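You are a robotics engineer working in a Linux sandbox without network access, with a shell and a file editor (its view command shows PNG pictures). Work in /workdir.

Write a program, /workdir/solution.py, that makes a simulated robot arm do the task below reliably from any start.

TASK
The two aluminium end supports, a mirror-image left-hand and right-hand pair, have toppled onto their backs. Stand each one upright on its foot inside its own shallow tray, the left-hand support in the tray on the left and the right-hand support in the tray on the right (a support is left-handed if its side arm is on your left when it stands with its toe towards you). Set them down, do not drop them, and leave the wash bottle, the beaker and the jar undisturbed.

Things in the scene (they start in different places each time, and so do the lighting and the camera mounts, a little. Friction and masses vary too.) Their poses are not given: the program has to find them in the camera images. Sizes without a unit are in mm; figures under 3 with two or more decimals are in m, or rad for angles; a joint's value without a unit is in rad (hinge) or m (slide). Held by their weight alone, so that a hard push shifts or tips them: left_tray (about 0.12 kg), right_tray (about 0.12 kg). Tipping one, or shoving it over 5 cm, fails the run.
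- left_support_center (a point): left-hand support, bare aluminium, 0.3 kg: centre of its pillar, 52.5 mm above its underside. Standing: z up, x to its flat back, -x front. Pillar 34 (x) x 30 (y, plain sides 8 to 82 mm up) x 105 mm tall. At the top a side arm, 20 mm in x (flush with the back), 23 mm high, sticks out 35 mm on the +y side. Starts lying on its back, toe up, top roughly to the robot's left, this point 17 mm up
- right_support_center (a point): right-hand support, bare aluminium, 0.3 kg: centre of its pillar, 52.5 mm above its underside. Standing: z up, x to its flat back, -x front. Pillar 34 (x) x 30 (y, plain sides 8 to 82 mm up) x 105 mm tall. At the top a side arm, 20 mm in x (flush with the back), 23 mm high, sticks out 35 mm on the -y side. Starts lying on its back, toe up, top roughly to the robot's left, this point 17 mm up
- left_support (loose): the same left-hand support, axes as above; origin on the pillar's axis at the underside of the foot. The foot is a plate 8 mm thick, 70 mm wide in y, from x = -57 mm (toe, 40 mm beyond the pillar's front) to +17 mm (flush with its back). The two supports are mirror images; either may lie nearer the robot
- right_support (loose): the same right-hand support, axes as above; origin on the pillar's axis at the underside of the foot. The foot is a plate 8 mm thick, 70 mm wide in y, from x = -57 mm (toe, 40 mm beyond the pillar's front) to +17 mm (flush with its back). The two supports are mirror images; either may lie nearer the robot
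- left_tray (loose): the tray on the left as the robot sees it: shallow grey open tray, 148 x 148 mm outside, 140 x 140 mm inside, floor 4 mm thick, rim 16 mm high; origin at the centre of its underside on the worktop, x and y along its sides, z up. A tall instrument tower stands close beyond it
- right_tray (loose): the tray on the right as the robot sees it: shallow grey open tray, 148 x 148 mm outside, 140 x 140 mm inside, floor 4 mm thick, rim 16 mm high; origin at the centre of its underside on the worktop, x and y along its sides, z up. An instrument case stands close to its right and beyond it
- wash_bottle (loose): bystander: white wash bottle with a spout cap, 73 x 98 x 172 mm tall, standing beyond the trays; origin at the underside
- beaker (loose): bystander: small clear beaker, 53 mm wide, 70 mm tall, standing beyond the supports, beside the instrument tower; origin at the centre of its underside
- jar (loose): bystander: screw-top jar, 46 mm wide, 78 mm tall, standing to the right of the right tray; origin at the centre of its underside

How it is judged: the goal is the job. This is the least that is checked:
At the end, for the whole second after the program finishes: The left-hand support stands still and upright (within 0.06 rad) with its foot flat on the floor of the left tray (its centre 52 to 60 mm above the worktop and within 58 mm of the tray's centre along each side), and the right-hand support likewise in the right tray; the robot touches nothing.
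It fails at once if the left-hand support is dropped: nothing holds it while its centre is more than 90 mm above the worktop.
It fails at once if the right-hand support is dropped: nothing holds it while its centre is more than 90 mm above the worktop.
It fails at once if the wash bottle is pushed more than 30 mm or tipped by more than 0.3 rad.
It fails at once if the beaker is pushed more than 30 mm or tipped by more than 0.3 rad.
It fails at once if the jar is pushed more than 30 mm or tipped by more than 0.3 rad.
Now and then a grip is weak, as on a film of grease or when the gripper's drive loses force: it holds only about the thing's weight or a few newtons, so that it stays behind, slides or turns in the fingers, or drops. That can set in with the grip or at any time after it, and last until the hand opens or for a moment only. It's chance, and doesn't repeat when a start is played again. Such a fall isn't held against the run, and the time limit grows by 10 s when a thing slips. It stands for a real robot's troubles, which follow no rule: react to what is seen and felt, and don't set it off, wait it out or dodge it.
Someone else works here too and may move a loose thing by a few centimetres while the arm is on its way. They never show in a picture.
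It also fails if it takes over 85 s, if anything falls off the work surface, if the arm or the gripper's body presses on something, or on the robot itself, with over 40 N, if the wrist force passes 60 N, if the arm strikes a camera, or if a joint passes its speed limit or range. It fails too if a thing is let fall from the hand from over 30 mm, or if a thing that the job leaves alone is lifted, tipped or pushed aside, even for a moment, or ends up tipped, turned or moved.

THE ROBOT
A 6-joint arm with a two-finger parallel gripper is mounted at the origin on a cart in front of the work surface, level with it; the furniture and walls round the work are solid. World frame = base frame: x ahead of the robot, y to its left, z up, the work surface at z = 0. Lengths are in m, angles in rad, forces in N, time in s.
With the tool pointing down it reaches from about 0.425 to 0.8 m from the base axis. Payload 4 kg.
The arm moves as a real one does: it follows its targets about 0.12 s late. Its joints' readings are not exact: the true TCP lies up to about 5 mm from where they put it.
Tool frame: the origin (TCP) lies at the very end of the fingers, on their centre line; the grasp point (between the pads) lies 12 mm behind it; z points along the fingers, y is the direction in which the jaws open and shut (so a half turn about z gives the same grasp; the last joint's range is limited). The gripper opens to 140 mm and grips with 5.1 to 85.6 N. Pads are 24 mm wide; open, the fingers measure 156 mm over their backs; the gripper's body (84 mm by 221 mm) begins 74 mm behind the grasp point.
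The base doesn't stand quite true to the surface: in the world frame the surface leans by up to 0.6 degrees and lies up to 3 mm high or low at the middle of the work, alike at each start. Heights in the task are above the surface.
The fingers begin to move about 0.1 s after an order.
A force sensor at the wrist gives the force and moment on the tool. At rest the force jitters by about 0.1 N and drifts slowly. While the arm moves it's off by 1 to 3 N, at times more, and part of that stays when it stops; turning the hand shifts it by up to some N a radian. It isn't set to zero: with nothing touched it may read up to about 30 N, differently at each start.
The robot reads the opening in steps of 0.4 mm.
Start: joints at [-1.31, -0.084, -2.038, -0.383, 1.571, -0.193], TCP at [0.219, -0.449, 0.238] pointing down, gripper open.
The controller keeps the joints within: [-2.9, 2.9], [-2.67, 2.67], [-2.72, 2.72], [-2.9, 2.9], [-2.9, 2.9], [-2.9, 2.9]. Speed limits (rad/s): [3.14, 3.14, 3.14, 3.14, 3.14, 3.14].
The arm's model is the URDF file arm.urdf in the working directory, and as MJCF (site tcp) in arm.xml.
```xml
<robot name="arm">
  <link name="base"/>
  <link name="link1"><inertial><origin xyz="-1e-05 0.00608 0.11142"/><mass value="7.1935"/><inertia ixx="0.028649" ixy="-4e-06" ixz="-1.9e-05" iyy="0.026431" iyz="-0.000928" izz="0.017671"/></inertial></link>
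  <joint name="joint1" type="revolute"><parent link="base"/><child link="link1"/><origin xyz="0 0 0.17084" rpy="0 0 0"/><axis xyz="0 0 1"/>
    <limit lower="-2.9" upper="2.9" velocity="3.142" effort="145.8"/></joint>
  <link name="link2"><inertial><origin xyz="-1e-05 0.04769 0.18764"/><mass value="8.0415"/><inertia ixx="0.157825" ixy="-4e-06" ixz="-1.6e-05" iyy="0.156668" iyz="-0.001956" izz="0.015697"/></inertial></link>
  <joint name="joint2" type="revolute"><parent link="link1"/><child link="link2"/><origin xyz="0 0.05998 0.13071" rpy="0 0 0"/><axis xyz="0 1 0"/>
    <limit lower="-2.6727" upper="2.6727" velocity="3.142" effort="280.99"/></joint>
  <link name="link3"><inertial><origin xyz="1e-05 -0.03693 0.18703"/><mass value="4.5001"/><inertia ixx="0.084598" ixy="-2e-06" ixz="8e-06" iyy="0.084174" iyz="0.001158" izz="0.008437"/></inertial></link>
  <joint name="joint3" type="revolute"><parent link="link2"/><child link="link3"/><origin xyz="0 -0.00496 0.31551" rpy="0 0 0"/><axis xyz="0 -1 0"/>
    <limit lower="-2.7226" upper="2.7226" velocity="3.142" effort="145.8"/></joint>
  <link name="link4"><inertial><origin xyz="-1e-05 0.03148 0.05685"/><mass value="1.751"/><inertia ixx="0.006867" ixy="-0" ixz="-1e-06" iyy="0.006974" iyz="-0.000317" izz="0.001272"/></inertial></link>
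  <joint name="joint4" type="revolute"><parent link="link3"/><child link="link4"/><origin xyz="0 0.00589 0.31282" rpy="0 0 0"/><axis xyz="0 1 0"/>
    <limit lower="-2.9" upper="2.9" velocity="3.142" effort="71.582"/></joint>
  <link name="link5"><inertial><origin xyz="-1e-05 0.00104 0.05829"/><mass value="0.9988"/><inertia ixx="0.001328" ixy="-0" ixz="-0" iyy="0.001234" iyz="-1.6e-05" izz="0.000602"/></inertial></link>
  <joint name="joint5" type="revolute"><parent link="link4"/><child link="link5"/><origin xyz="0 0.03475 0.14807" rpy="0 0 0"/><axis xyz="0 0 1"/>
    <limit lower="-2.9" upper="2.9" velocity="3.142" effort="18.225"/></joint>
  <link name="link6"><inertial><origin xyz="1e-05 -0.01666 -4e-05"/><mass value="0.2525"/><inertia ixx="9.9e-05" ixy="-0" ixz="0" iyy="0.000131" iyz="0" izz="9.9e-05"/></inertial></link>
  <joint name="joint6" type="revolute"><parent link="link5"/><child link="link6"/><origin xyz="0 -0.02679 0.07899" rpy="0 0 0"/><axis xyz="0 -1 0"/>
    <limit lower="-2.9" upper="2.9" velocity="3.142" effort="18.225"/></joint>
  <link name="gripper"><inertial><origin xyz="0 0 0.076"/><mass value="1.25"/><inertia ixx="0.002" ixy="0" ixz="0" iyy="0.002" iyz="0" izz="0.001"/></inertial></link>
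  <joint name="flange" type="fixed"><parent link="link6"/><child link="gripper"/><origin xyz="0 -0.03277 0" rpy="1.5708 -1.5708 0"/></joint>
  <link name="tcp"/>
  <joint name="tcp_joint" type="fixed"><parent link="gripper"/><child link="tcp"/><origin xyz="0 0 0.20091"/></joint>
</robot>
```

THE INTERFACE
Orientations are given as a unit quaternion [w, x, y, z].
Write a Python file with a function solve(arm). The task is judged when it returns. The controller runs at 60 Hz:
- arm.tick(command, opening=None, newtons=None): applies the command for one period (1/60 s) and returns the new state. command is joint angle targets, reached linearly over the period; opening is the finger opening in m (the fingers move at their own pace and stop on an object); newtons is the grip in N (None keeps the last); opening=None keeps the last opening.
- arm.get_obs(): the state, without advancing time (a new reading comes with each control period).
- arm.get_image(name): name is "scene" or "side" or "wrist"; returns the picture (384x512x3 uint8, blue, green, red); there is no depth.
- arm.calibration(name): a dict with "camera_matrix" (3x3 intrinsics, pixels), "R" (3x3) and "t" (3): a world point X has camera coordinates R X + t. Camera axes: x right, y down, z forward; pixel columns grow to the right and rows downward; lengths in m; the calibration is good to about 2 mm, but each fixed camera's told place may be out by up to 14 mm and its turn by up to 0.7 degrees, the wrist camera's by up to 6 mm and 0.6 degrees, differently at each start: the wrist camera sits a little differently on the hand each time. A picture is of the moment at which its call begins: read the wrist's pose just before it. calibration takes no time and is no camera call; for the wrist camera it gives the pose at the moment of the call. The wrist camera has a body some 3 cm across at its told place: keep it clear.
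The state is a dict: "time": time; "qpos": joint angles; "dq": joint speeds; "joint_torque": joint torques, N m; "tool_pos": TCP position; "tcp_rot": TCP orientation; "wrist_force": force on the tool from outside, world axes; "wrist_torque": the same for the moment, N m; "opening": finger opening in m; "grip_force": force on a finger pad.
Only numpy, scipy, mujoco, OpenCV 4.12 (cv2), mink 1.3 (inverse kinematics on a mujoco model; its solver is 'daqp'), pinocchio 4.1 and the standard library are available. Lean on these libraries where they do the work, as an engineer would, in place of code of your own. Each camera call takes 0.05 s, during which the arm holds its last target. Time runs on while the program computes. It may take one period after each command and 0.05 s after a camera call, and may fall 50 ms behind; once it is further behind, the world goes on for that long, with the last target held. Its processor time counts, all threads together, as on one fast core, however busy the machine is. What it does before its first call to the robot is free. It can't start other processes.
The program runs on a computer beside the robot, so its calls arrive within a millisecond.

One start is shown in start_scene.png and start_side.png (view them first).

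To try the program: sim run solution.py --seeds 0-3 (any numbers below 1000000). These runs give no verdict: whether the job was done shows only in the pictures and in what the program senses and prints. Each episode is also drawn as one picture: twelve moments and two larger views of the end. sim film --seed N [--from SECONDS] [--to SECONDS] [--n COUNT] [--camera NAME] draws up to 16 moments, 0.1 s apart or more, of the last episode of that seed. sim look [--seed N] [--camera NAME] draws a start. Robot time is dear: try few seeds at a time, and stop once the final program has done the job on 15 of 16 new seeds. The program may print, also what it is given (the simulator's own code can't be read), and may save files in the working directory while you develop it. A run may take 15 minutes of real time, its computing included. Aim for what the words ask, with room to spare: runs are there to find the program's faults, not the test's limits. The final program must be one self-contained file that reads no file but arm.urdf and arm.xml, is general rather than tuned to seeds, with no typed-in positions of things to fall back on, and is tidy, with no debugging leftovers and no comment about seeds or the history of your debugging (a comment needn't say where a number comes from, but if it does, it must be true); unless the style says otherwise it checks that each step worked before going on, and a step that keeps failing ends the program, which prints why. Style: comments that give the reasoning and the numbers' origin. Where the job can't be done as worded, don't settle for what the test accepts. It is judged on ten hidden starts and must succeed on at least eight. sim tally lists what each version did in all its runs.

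View /workdir/start_scene.png

View /workdir/start_side.png

```bash
cd /workdir; ls -la; cat arm.xml; sim --help; nproc
```

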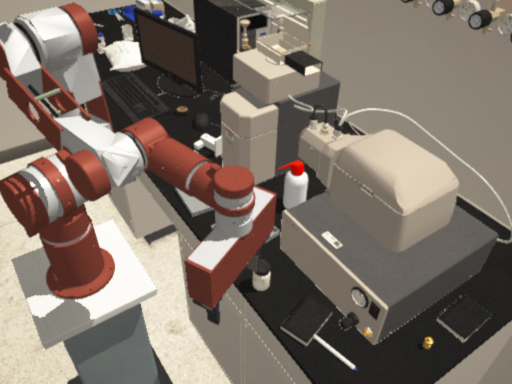

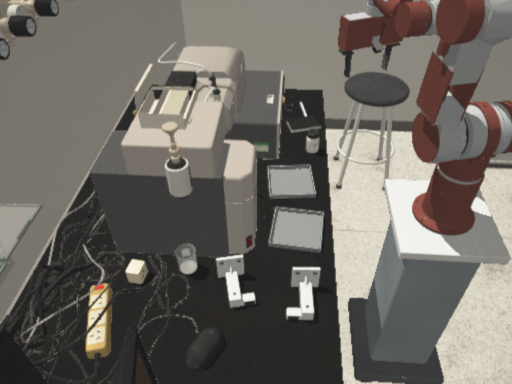

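```text
total 600
drwxr-xr-x  3 agent agent   4096 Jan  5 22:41 .
drwxr-xr-x 23 root  root    4096 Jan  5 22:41 ..
-rw-r--r--  1 agent agent   3069 Jan  1  1970 arm.urdf
-rw-r--r--  1 agent agent   2104 Jan  1  1970 arm.xml
drwxr-xr-x  2 agent agent   4096 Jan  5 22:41 pics
-rw-r--r--  1 agent agent 307594 Jan  1  1970 start_scene.png
-rw-r--r--  1 agent agent 280903 Jan  1  1970 start_side.png
<mujoco model="arm">
  <compiler angle="radian" eulerseq="XYZ"/>
  <worldbody>
    <body name="link1" pos="0 0 0.17084" euler="0 0 0">
      <joint name="joint1" axis="0 0 1" range="-2.9 2.9" armature="2.16"/>
      <inertial pos="-1e-05 0.00608 0.11142" mass="7.1935" fullinertia="0.028649 0.026431 0.017671 -4e-06 -1.9e-05 -0.000928"/>
      <body name="link2" pos="0 0.05998 0.13071" euler="0 0 0">
        <joint name="joint2" axis="0 1 0" range="-2.6727 2.6727" armature="5.34"/>
        <inertial pos="-1e-05 0.04769 0.18764" mass="8.0415" fullinertia="0.157825 0.156668 0.015697 -4e-06 -1.6e-05 -0.001956"/>
        <body name="link3" pos="0 -0.00496 0.31551" euler="0 0 0">
          <joint name="joint3" axis="0 -1 0" range="-2.7226 2.7226" armature="1.9"/>
          <inertial pos="1e-05 -0.03693 0.18703" mass="4.5001" fullinertia="0.084598 0.084174 0.008437 -2e-06 8e-06 0.001158"/>
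          <body name="link4" pos="0 0.00589 0.31282" euler="0 0 0">
            <joint name="joint4" axis="0 1 0" range="-2.9 2.9" armature="0.581"/>
            <inertial pos="-1e-05 0.03148 0.05685" mass="1.751" fullinertia="0.006867 0.006974 0.001272 -0 -1e-06 -0.000317"/>
            <body name="link5" pos="0 0.03475 0.14807" euler="0 0 0">
              <joint name="joint5" axis="0 0 1" range="-2.9 2.9" armature="0.115"/>
              <inertial pos="-1e-05 0.00104 0.05829" mass="0.9988" fullinertia="0.001328 0.001234 0.000602 -0 -0 -1.6e-05"/>
              <body name="link6" pos="0 -0.02679 0.07899" euler="0 0 0">
                <joint name="joint6" axis="0 -1 0" range="-2.9 2.9" armature="0.103"/>
                <inertial pos="1e-05 -0.01666 -4e-05" mass="0.2525" fullinertia="9.9e-05 0.000131 9.9e-05 -0 0 0"/>
                <body name="gripper" pos="0 -0.03277 0" euler="1.5708 -1.5708 0">
                  <inertial pos="0 0 0.076" mass="1.25" diaginertia="0.002 0.002 0.001"/>
                  <site name="tcp" pos="0 0 0.20091"/>
                </body>
              </body>
            </body>
          </body>
        </body>
      </body>
    </body>
  </worldbody>
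</mujoco>usage: sim [-h] {run,look,film,tally} ...

positional arguments:
  {run,look,film,tally}

options:
  -h, --help            show this help message and exit
4
```

```bash
cd /workdir; for c in run look film tally; do sim $c --help; done; sim look --seed 1; sim look --seed 2 --camera side; sim look --seed 2 --camera wrist; ls pics
```

```text
usage: sim run [-h] [--seeds SEEDS] [--film] program

positional arguments:
  program

options:
  -h, --help     show this help message and exit
  --seeds SEEDS
  --film
usage: sim look [-h] [--seed SEED] [--camera CAMERA]

options:
  -h, --help       show this help message and exit
  --seed SEED
  --camera CAMERA
usage: sim film [-h] [--seed SEED] [--from START] [--to STOP] [--n N]
                [--camera CAMERA]

options:
  -h, --help       show this help message and exit
  --seed SEED
  --from START
  --to STOP
  --n N
  --camera CAMERA
usage: sim tally [-h] [program]

positional arguments:
  program

options:
  -h, --help  show this help message and exit
picture: /workdir/pics/look_1.png
picture: /workdir/pics/look_2.png
picture: /workdir/pics/look_3.png
look_1.png
look_2.png
look_3.png
```

View /workdir/pics/look_1.png

View /workdir/pics/look_2.png

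View /workdir/pics/look_3.png

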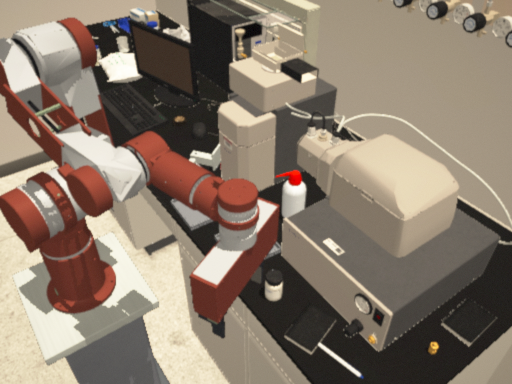

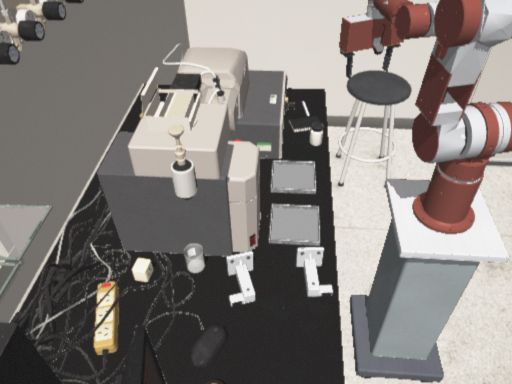

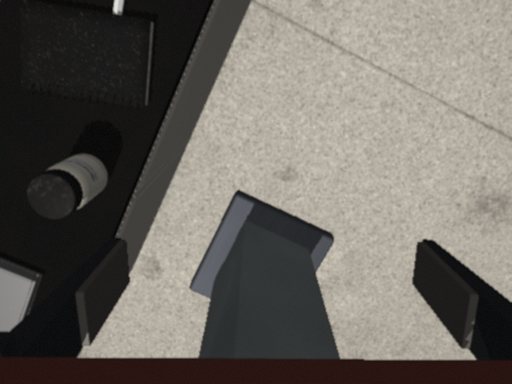

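```bash
cd /workdir; mkdir -p d; cat > p0.py <<'E'
import numpy as np, pickle, time
def solve(arm):
    o=arm.get_obs(); D={'obs':o}
    np.set_printoptions(precision=4,suppress=True)
    print(o)
    for c in ['scene','side','wrist']:
        k=arm.calibration(c); D[c]=(arm.get_image(c),k)
        R=np.array(k['R']);t=np.array(k['t']); print(c,k,-R.T@t)
    pickle.dump(D,open('d/p0_%d.pkl'%(int(abs(o['wrist_force'][0])*1e4)),'wb'))
E
sim run p0.py --seeds 0-1; ls d pics
```

```text
seed 0: ran (1.45 s)
  peaks (forces smoothed over 0.04 s; joint_speed as a share of its limit): {'wrist_N': 0.08, 'joint_speed': 0.0}
  printed:
    {'time': 0.0, 'qpos': array([-1.3095, -0.0838, -2.0472, -0.3786,  1.5708, -0.1925]), 'dq': array([ 0.0004, -0.0008, -0.0031, -0.0014, -0.0038,  0.    ]), 'joint_torque': array([ -0.0628, -26.1694,  25.6676,  -6.0973,  -0.0152,   0.0175]), 'tool_pos': array([ 0.218 , -0.4448,  0.2327]), 'tcp_rot': array([-0.0048,  0.8481, -0.5299, -0.0051]), 'wrist_force': array([  4.4602,   8.4214, -14.0963]), 'wrist_torque': array([ 0.2554, -0.018 ,  0.0705]), 'grip_force': 0.0, 'opening': 0.140494}
    scene {'camera_matrix': array([[458.5566,   0.    , 254.7598],
           [  0.    , 458.5566, 192.0265],
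           [  0.    ,   0.    ,   1.    ]]), 'R': array([[ 0.8095, -0.5867, -0.0223],
           [-0.3906, -0.5099, -0.7664],
           [ 0.4383,  0.6291, -0.6419]]), 't': array([-0.4524,  0.2489,  1.2785])} [-0.0969 -0.9428  1.0014]
    side {'camera_matrix': array([[426.6495,   0.    , 255.393 ],
           [  0.    , 426.6495, 193.1092],
           [  0.    ,   0.    ,   1.    ]]), 'R': array([[-0.9957, -0.0916, -0.0129],
           [-0.052 ,  0.6692, -0.7412],
           [ 0.0765, -0.7374, -0.6711]]), 't': array([0.5557, 0.0609, 1.3033])} [0.4568 0.9712 0.9269]
    wrist {'camera_matrix': array([[402.2615,   0.    , 253.7391],
           [  0.    , 402.2615, 192.1791],
           [  0.    ,   0.    ,   1.    ]]), 'R': array([[-0.8993, -0.4374, -0.0031],
           [-0.4201,  0.8617,  0.2845],
           [-0.1218,  0.2572, -0.9587]]), 't': array([0.0106, 0.4385, 0.5592])} [ 0.2618 -0.517   0.4114]
seed 1: ran (1.45 s)
  peaks (forces smoothed over 0.04 s; joint_speed as a share of its limit): {'wrist_N': 0.08, 'joint_speed': 0.0}
  printed:
    {'time': 0.0, 'qpos': array([-1.3094, -0.0838, -2.0472, -0.3786,  1.5708, -0.1925]), 'dq': array([-0.002 ,  0.0009, -0.0026, -0.0001,  0.003 ,  0.0031]), 'joint_torque': array([ -0.0534, -26.2266,  25.6892,  -6.0909,   0.0331,   0.0407]), 'tool_pos': array([ 0.218 , -0.4448,  0.2326]), 'tcp_rot': array([-0.0048,  0.848 , -0.5299, -0.0051]), 'wrist_force': array([ 1.2124, -8.1361, -3.6378]), 'wrist_torque': array([0.0204, 0.0063, 0.0002]), 'grip_force': 0.0, 'opening': 0.140494}
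    scene {'camera_matrix': array([[458.5566,   0.    , 254.7598],
           [  0.    , 458.5566, 192.0265],
           [  0.    ,   0.    ,   1.    ]]), 'R': array([[ 0.8166, -0.5771,  0.0058],
           [-0.3644, -0.5232, -0.7704],
           [ 0.4476,  0.627 , -0.6376]]), 't': array([-0.4749,  0.2571,  1.2481])} [-0.0772 -0.9221  0.9965]
    side {'camera_matrix': array([[426.6495,   0.    , 255.393 ],
           [  0.    , 426.6495, 193.1092],
           [  0.    ,   0.    ,   1.    ]]), 'R': array([[-0.9974, -0.0707, -0.0115],
           [-0.0395,  0.6763, -0.7356],
           [ 0.0598, -0.7332, -0.6773]]), 't': array([0.553 , 0.0588, 1.3312])} [0.4744 0.9754 0.9513]
    wrist {'camera_matrix': array([[402.2615,   0.    , 253.7391],
           [  0.    , 402.2615, 192.1791],
           [  0.    ,   0.    ,   1.    ]]), 'R': array([[-0.8993, -0.4374, -0.0031],
           [-0.4201,  0.8617,  0.2845],
           [-0.1218,  0.2572, -0.9587]]), 't': array([0.0106, 0.4385, 0.5592])} [ 0.2618 -0.517   0.4114]
2 run
d:
p0_12123.pkl
p0_44601.pkl

pics:
look_1.png
look_2.png
look_3.png
```

```bash
cd /workdir; cat > u.py <<'E'
import numpy as np, pickle, cv2
from scipy.spatial.transform import Rotation as Rot
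np.set_printoptions(precision=4,suppress=True,linewidth=160)
def ray(k,uv):
    R=k['R'];c=-R.T@k['t'];d=R.T@np.linalg.solve(k['camera_matrix'],[uv[0],uv[1],1.]);return c,d/np.linalg.norm(d)
def back(k,uv,z=0):
    c,d=ray(k,uv);return c+d*(z-c[2])/d[2]
def proj(k,X):
    p=(np.atleast_2d(X)@k['R'].T+k['t'])@k['camera_matrix'].T;return p[:,:2]/p[:,2:]
def tri(*a):
    A=0;b=0
    for k,uv in a:
        c,d=ray(k,uv);P=np.eye(3)-np.outer(d,d);A=A+P;b=b+P@c
    return np.linalg.solve(A,b)
E
cat > a.py <<'E'
from u import *
D=pickle.load(open('d/p0_44601.pkl','rb'))
o=D['obs'];q=o['tcp_rot'];R=Rot.from_quat(q,scalar_first=True).as_matrix();k=D['wrist'][1]
print(R);print('cam in tool',R.T@(-k['R'].T@k['t']-o['tool_pos']));print(R.T@k['R'].T)
cv2.imwrite('pics/a.png',cv2.resize(D['side'][0][60:360,130:380],None,fx=4,fy=4,interpolation=cv2.INTER_CUBIC))
cv2.imwrite('pics/b.png',cv2.resize(D['scene'][0][60:360,150:450],None,fx=4,fy=4,interpolation=cv2.INTER_CUBIC))
E
python3 a.py
```

View /workdir/pics/a.png

View /workdir/pics/b.png

```text
[[ 0.4384 -0.8988 -0.0036]
 [-0.8987 -0.4384  0.0135]
 [-0.0137 -0.0027 -0.9999]]
cam in tool [ 0.0817 -0.0082 -0.1798]
[[-0.0012 -0.9625 -0.2713]
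 [ 1.     -0.001  -0.0007]
 [ 0.0004 -0.2713  0.9625]]
```

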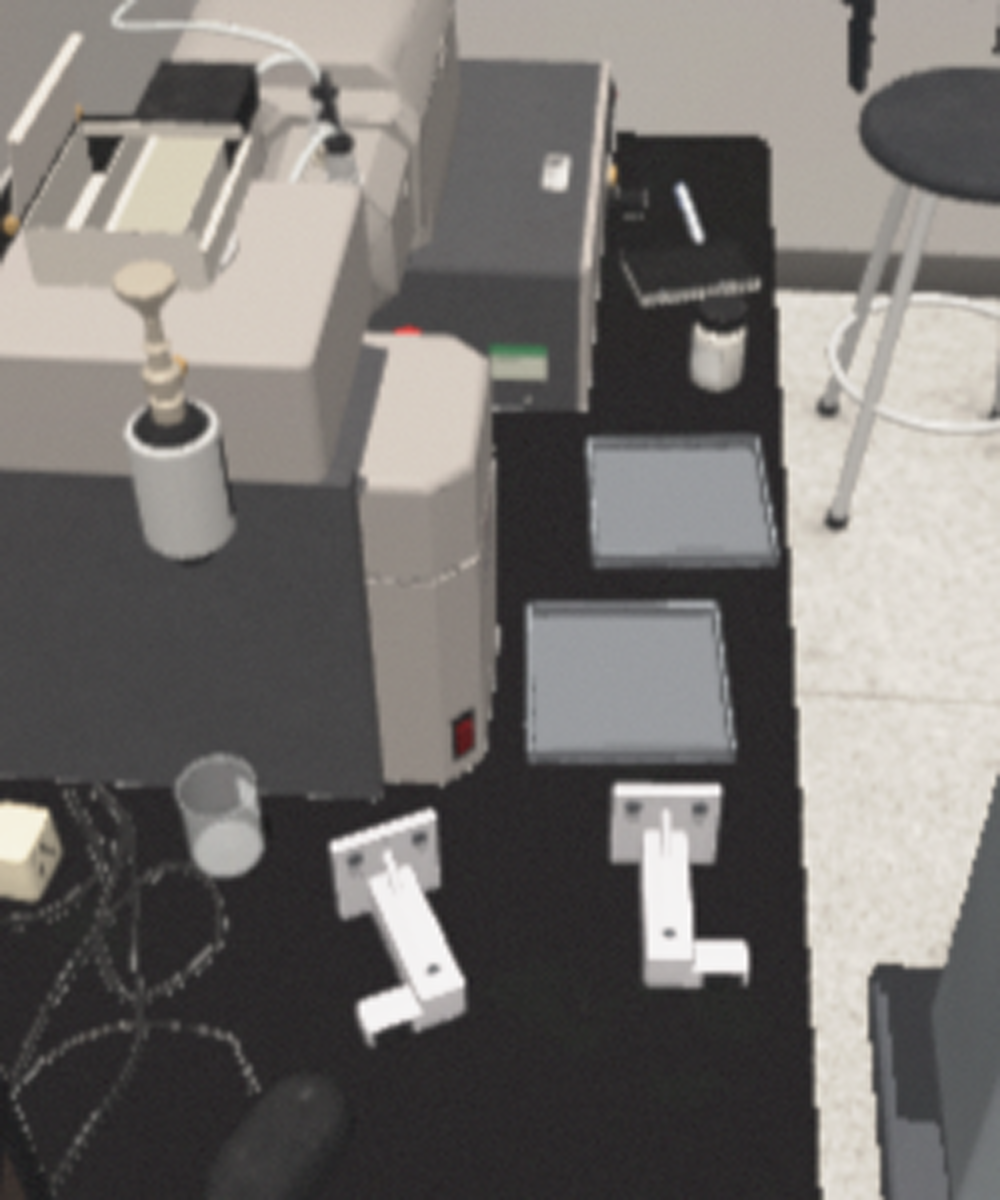

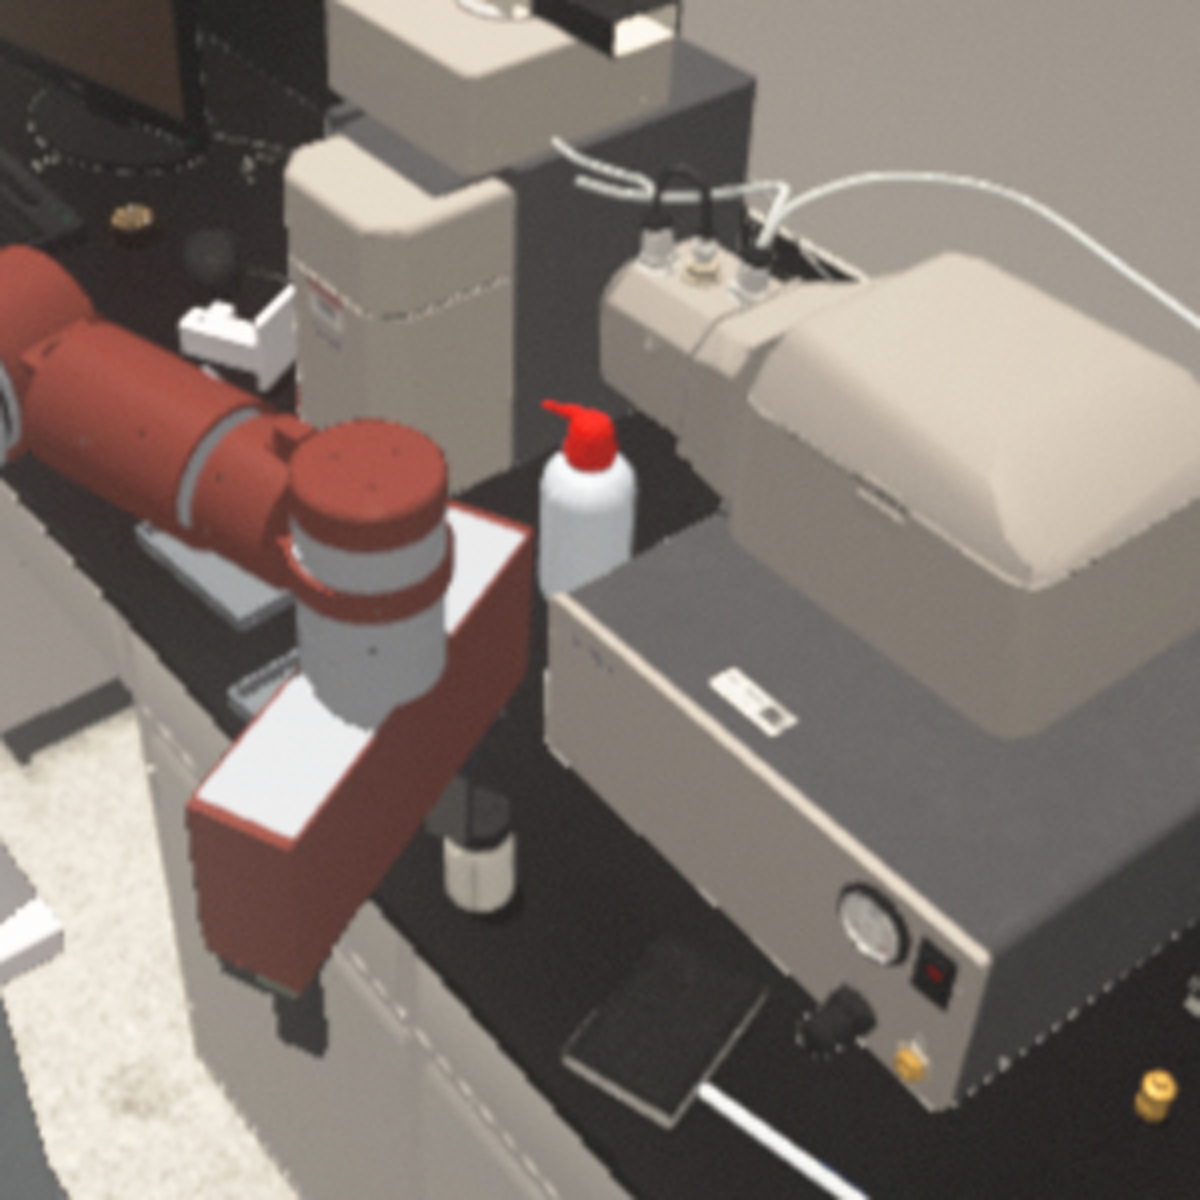

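```bash
cd /workdir; cat > a.py <<'E'
from u import *
D=pickle.load(open('d/p0_44601.pkl','rb'))
ks=D['side'][1];kc=D['scene'][1]
S=lambda x,y:(130+(x+.5)/4-.5,60+(y+.5)/4-.5)
C=lambda x,y:(150+(x+.5)/4-.5,60+(y+.5)/4-.5)
for n,p,z in [('Ltray',(528,603),.016),('',(718,603),.016),('',(735,762),0),('',(530,762),0),('Rtray',(588,438),.016),('',(760,438),.016),('',(778,565),0),('',(593,565),0),
 ('sup1',(667,890),.034),('sup2',(418,935),.034),('beaker',(226,850),0),('jar',(716,372),0),('tower',(385,785),0),('',(445,783),0),('',(488,755),0),('',(497,690),0),('case',(588,410),0),('',(500,410),0),('edge',(820,1190),0),('edge',(770,140),0),('mouse',(275,1145),0.02)]:
    print(n,back(ks,S(*p),z))
print('tower top',tri((ks,S(362,488)),(kc,C(338,137))),tri((ks,S(430,490)),(kc,C(295,157))),tri((ks,S(455,338)),(kc,C(405,232))),tri((ks,S(365,335)),(kc,C(512,188))))
print('case top',tri((ks,S(588,262)),(kc,C(553,597))),tri((ks,S(608,63)),(kc,C(988,960))))
print('bottle',tri((ks,S(408,330)),(kc,C(592,410))))
print('upper',tri((ks,S(315,368)),(kc,C(328,0))),tri((ks,S(360,185)),(kc,C(470,78))))
print(back(kc,C(550,745)),back(kc,C(945,1110)),back(kc,C(515,465)))
E
python3 a.py
```

```text
Ltray [0.5345 0.0468 0.016 ]
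 [0.3907 0.0355 0.016 ]
 [0.3778 0.1782 0.    ]
 [0.5216 0.1898 0.    ]
Rtray [ 0.5    -0.1558  0.016 ]
 [ 0.3551 -0.1668  0.016 ]
 [ 0.3423 -0.0277  0.    ]
 [ 0.488  -0.0163  0.    ]
sup1 [0.4244 0.3163 0.034 ]
sup2 [0.5772 0.3628 0.034 ]
beaker [0.7195 0.2831 0.    ]
jar [ 0.3909 -0.2788  0.    ]
tower [0.6206 0.2187 0.    ]
 [0.5791 0.2136 0.    ]
 [0.5517 0.1858 0.    ]
 [0.5513 0.1233 0.    ]
case [ 0.5029 -0.2147  0.    ]
 [ 0.58   -0.2089 -0.    ]
edge [0.3326 0.4904 0.    ]
edge [ 0.3327 -0.702   0.    ]
mouse [0.6421 0.5002 0.02  ]
tower top [0.6273 0.2143 0.2762] [0.5856 0.2127 0.2742] [0.5874 0.0602 0.2749] [0.663  0.0473 0.2785]
case top [ 0.5099 -0.2233  0.1499] [ 0.5139 -0.6016  0.1398]
bottle [ 0.6458 -0.0952  0.1697]
upper [0.6414 0.2387 0.3819] [0.6445 0.0535 0.3848]
[ 0.5169 -0.2222  0.    ] [ 0.5171 -0.6056  0.    ] [0.7057 0.0598 0.    ]
```

```bash
cd /workdir; cat > p1.py <<'E'
import numpy as np, pickle, time, mujoco, mink
from scipy.spatial.transform import Rotation as Rot
m=mujoco.MjModel.from_xml_path('arm.xml');cfg=mink.Configuration(m)
task=mink.FrameTask('tcp','site',1,.3,lm_damping=1e-2)
def ik(p,R,q):
    cfg.update(np.array(q));task.set_target(mink.SE3.from_rotation_and_translation(mink.SO3.from_matrix(R),np.array(p,float)))
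    for i in range(100):
        v=mink.solve_ik(cfg,[task],1,'daqp',damping=1e-6);cfg.integrate_inplace(v*min(1,.3/max(1e-9,abs(v).max())),1)
    return cfg.q.copy()
def ori(yaw,roll=0):
    return (Rot.from_euler('z',yaw)*Rot.from_euler('x',np.pi)*Rot.from_euler('y',roll)).as_matrix()
def solve(arm):
    np.set_printoptions(precision=4,suppress=True)
    o=arm.get_obs(); q=np.array([-1.31, -0.084, -2.038, -0.383, 1.571, -0.193]);out=[];log=[]
    def snap():
        D={'obs':arm.get_obs(),'cmd':q}
        for c in ['wrist','scene','side']:
            k=arm.calibration(c); D[c]=(arm.get_image(c),k)
        out.append(D)
    snap()
    for p,R,op in [((.22,-.45,.30),ori(-1.1),.06),((.45,0,.28),ori(0),.14),((.48,.36,.25),ori(0),.14),((.48,.36,.20),ori(np.pi/2),.14),((.45,.39,.11),ori(np.pi/2,-np.pi/4),.09)]:
        g=ik(p,R,q);n=int(60*max(1,abs(g-q).max()*1.3))
        for i in range(n+30):
            s=min(1,(i+1)/n);s=s**3*(10-15*s+6*s*s);o=arm.tick(q+(g-q)*s,op);log.append((q+(g-q)*s,o))
        q=g;snap();print(q,o['qpos']-q,o['tool_pos'],o['joint_torque'],o['wrist_force'])
    pickle.dump((out,log),open('d/p1_%d.pkl'%(int(abs(out[0]['obs']['wrist_force'][0])*1e4)),'wb'))
E
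sim run p1.py --seeds 2-4; ls d pics
```

```text
seed 2: ran (11.2 s)
  peaks (forces smoothed over 0.04 s; joint_speed as a share of its limit): {'wrist_N': 3.38, 'joint_speed': 0.46}; upsets: ['left_support was moved 19 mm at 8.9 s']
  printed:
    [-1.3082 -0.1386 -1.8814 -0.1721  1.5708 -0.2082] [-0.      0.0002 -0.0002  0.0001  0.      0.    ] [ 0.22   -0.4499  0.2998] [  1.3124 -25.7135  28.9142  -5.5082   0.0437  -0.1697] [ -0.1893  -3.2873 -12.0521]
    [-0.2142 -0.3022 -2.0735 -0.2005  1.5708 -0.2142] [-0.0007 -0.0008  0.0001  0.0001  0.      0.    ] [ 0.45   -0.0003  0.2804] [  0.7791 -11.5325  25.512   -7.1712  -0.1906  -0.1578] [ -0.2756  -2.4355 -11.7896]
    [ 0.4834  0.219  -1.674  -0.3222  1.5708  0.4834] [-0.0011  0.0002 -0.0003 -0.0003 -0.0003 -0.    ] [0.4804 0.3594 0.2498] [  0.0986 -39.5057  28.2125  -6.5245   0.02     0.1972] [ -0.7751  -1.931  -12.316 ]
    [ 0.4834  0.2815 -1.7683 -0.479   1.5708 -1.0874] [ 0.     -0.0001  0.0001 -0.     -0.     -0.    ] [0.48   0.36   0.2001] [  1.7702 -33.6313  23.5443  -7.1343   0.1724  -0.1528] [ -2.0046  -1.9727 -12.0902]
    [ 0.7745  0.8471 -1.0028  0.3313  1.041  -0.6257] [-0.0002  0.0001 -0.0003 -0.0004  0.0003 -0.    ] [0.45   0.3899 0.1098] [ -0.6468 -59.8259  26.2334  -3.5633  -0.9263   0.2274] [ -1.9966  -1.8365 -12.5642]
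seed 3: ran (11.2 s)
  peaks (forces smoothed over 0.04 s; joint_speed as a share of its limit): {'wrist_N': 3.38, 'joint_speed': 0.46}; upsets: ['left_support was moved 25 mm at 4.4 s']
  printed:
    [-1.3082 -0.1386 -1.8814 -0.1721  1.5708 -0.2082] [-0.      0.0002 -0.0002  0.0001  0.      0.    ] [ 0.22   -0.4499  0.2997] [  1.3605 -25.7739  28.8309  -5.4732   0.1169  -0.1825] [ 3.7308 -0.2287  0.098 ]
    [-0.2142 -0.3022 -2.0735 -0.2005  1.5708 -0.2142] [-0.0007 -0.0008  0.0002  0.0001  0.     -0.    ] [ 0.45   -0.0003  0.2804] [  0.7782 -11.493   25.5298  -7.2203  -0.203   -0.1567] [ 2.6323 -0.0989  0.1469]
    [ 0.4834  0.219  -1.674  -0.3222  1.5708  0.4834] [-0.0011  0.0002 -0.0003 -0.0003 -0.0003 -0.0001] [0.4804 0.3594 0.2498] [  0.1088 -39.4303  28.2364  -6.5985   0.0132   0.1727] [3.3426 0.2839 0.0362]
    [ 0.4834  0.2815 -1.7683 -0.479   1.5708 -1.0874] [ 0.     -0.0001  0.0001  0.      0.     -0.    ] [0.48   0.36   0.2001] [  1.7838 -33.5348  23.5555  -7.1706   0.1861  -0.1501] [ 2.6392 -1.1546  0.2854]
    [ 0.7745  0.8471 -1.0028  0.3313  1.041  -0.6257] [-0.0002  0.0001 -0.0003 -0.0004  0.0003 -0.    ] [0.45   0.3899 0.1098] [ -0.5806 -59.852   26.2149  -3.5167  -0.818    0.1404] [ 2.6524 -0.8964  0.6666]
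seed 4: ran (11.2 s)
  peaks (forces smoothed over 0.04 s; joint_speed as a share of its limit): {'wrist_N': 3.38, 'joint_speed': 0.46}
  printed:
    [-1.3082 -0.1386 -1.8814 -0.1721  1.5708 -0.2082] [-0.      0.0002 -0.0002  0.0001  0.      0.    ] [ 0.22   -0.4499  0.2998] [  1.3705 -25.7598  28.8364  -5.4499  -0.0024  -0.1461] [-9.9865 -1.1136 -2.8395]
    [-0.2142 -0.3022 -2.0735 -0.2005  1.5708 -0.2142] [-0.0007 -0.0008  0.0002  0.0001  0.     -0.    ] [ 0.45   -0.0003  0.2804] [  0.69   -11.4876  25.5019  -7.1304  -0.1823  -0.2456] [-7.2426 -1.5659 -2.719 ]
    [ 0.4834  0.219  -1.674  -0.3222  1.5708  0.4834] [-0.0011  0.0002 -0.0003 -0.0003 -0.0002 -0.    ] [0.4804 0.3594 0.2498] [  0.0913 -39.4761  28.1789  -6.5583  -0.0281   0.1535] [-7.8291 -1.5507 -3.089 ]
    [ 0.4834  0.2815 -1.7683 -0.479   1.5708 -1.0874] [ 0.     -0.0001  0.0001 -0.     -0.     -0.    ] [0.48   0.36   0.2001] [  1.7378 -33.5605  23.6042  -7.0791   0.1222  -0.1067] [-5.4567  0.9734 -3.3355]
    [ 0.7745  0.8471 -1.0028  0.3313  1.041  -0.6257] [-0.0002  0.0001 -0.0003 -0.0004  0.0004 -0.0001] [0.45   0.3899 0.1098] [ -0.6276 -59.8377  26.3022  -3.4946  -0.9143   0.1333] [-5.7262  1.5334 -3.3666]
seed 2 drawn, picture: /workdir/pics/film_5_2.png
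seed 3 drawn, picture: /workdir/pics/film_5_3.png
seed 4 drawn, picture: /workdir/pics/film_5_4.png
3 run
d:
p0_12123.pkl
p0_44601.pkl
p1_100639.pkl
p1_3348.pkl
p1_40076.pkl

pics:
a.png
b.png
film_5_2.png
film_5_3.png
film_5_4.png
look_1.png
look_2.png
look_3.png
```

```bash
cd /workdir; cat > a.py <<'E'
from u import *
import glob
rows=[]
for f in ['3348','40076','100639']:
    out,log=pickle.load(open(f'd/p1_{f}.pkl','rb'))
    rows.append(np.hstack([D['wrist'][0] for D in out[2:]]))
cv2.imwrite('pics/a.png',np.vstack(rows))
cv2.imwrite('pics/b.png',np.vstack([np.hstack([out[i][c][0] for i in (1,2,3,5)]) for c in ['scene','side','wrist']]))
E
python3 a.py
```

View /workdir/pics/a.png

View /workdir/pics/b.png

View /workdir/pics/film_5_2.png

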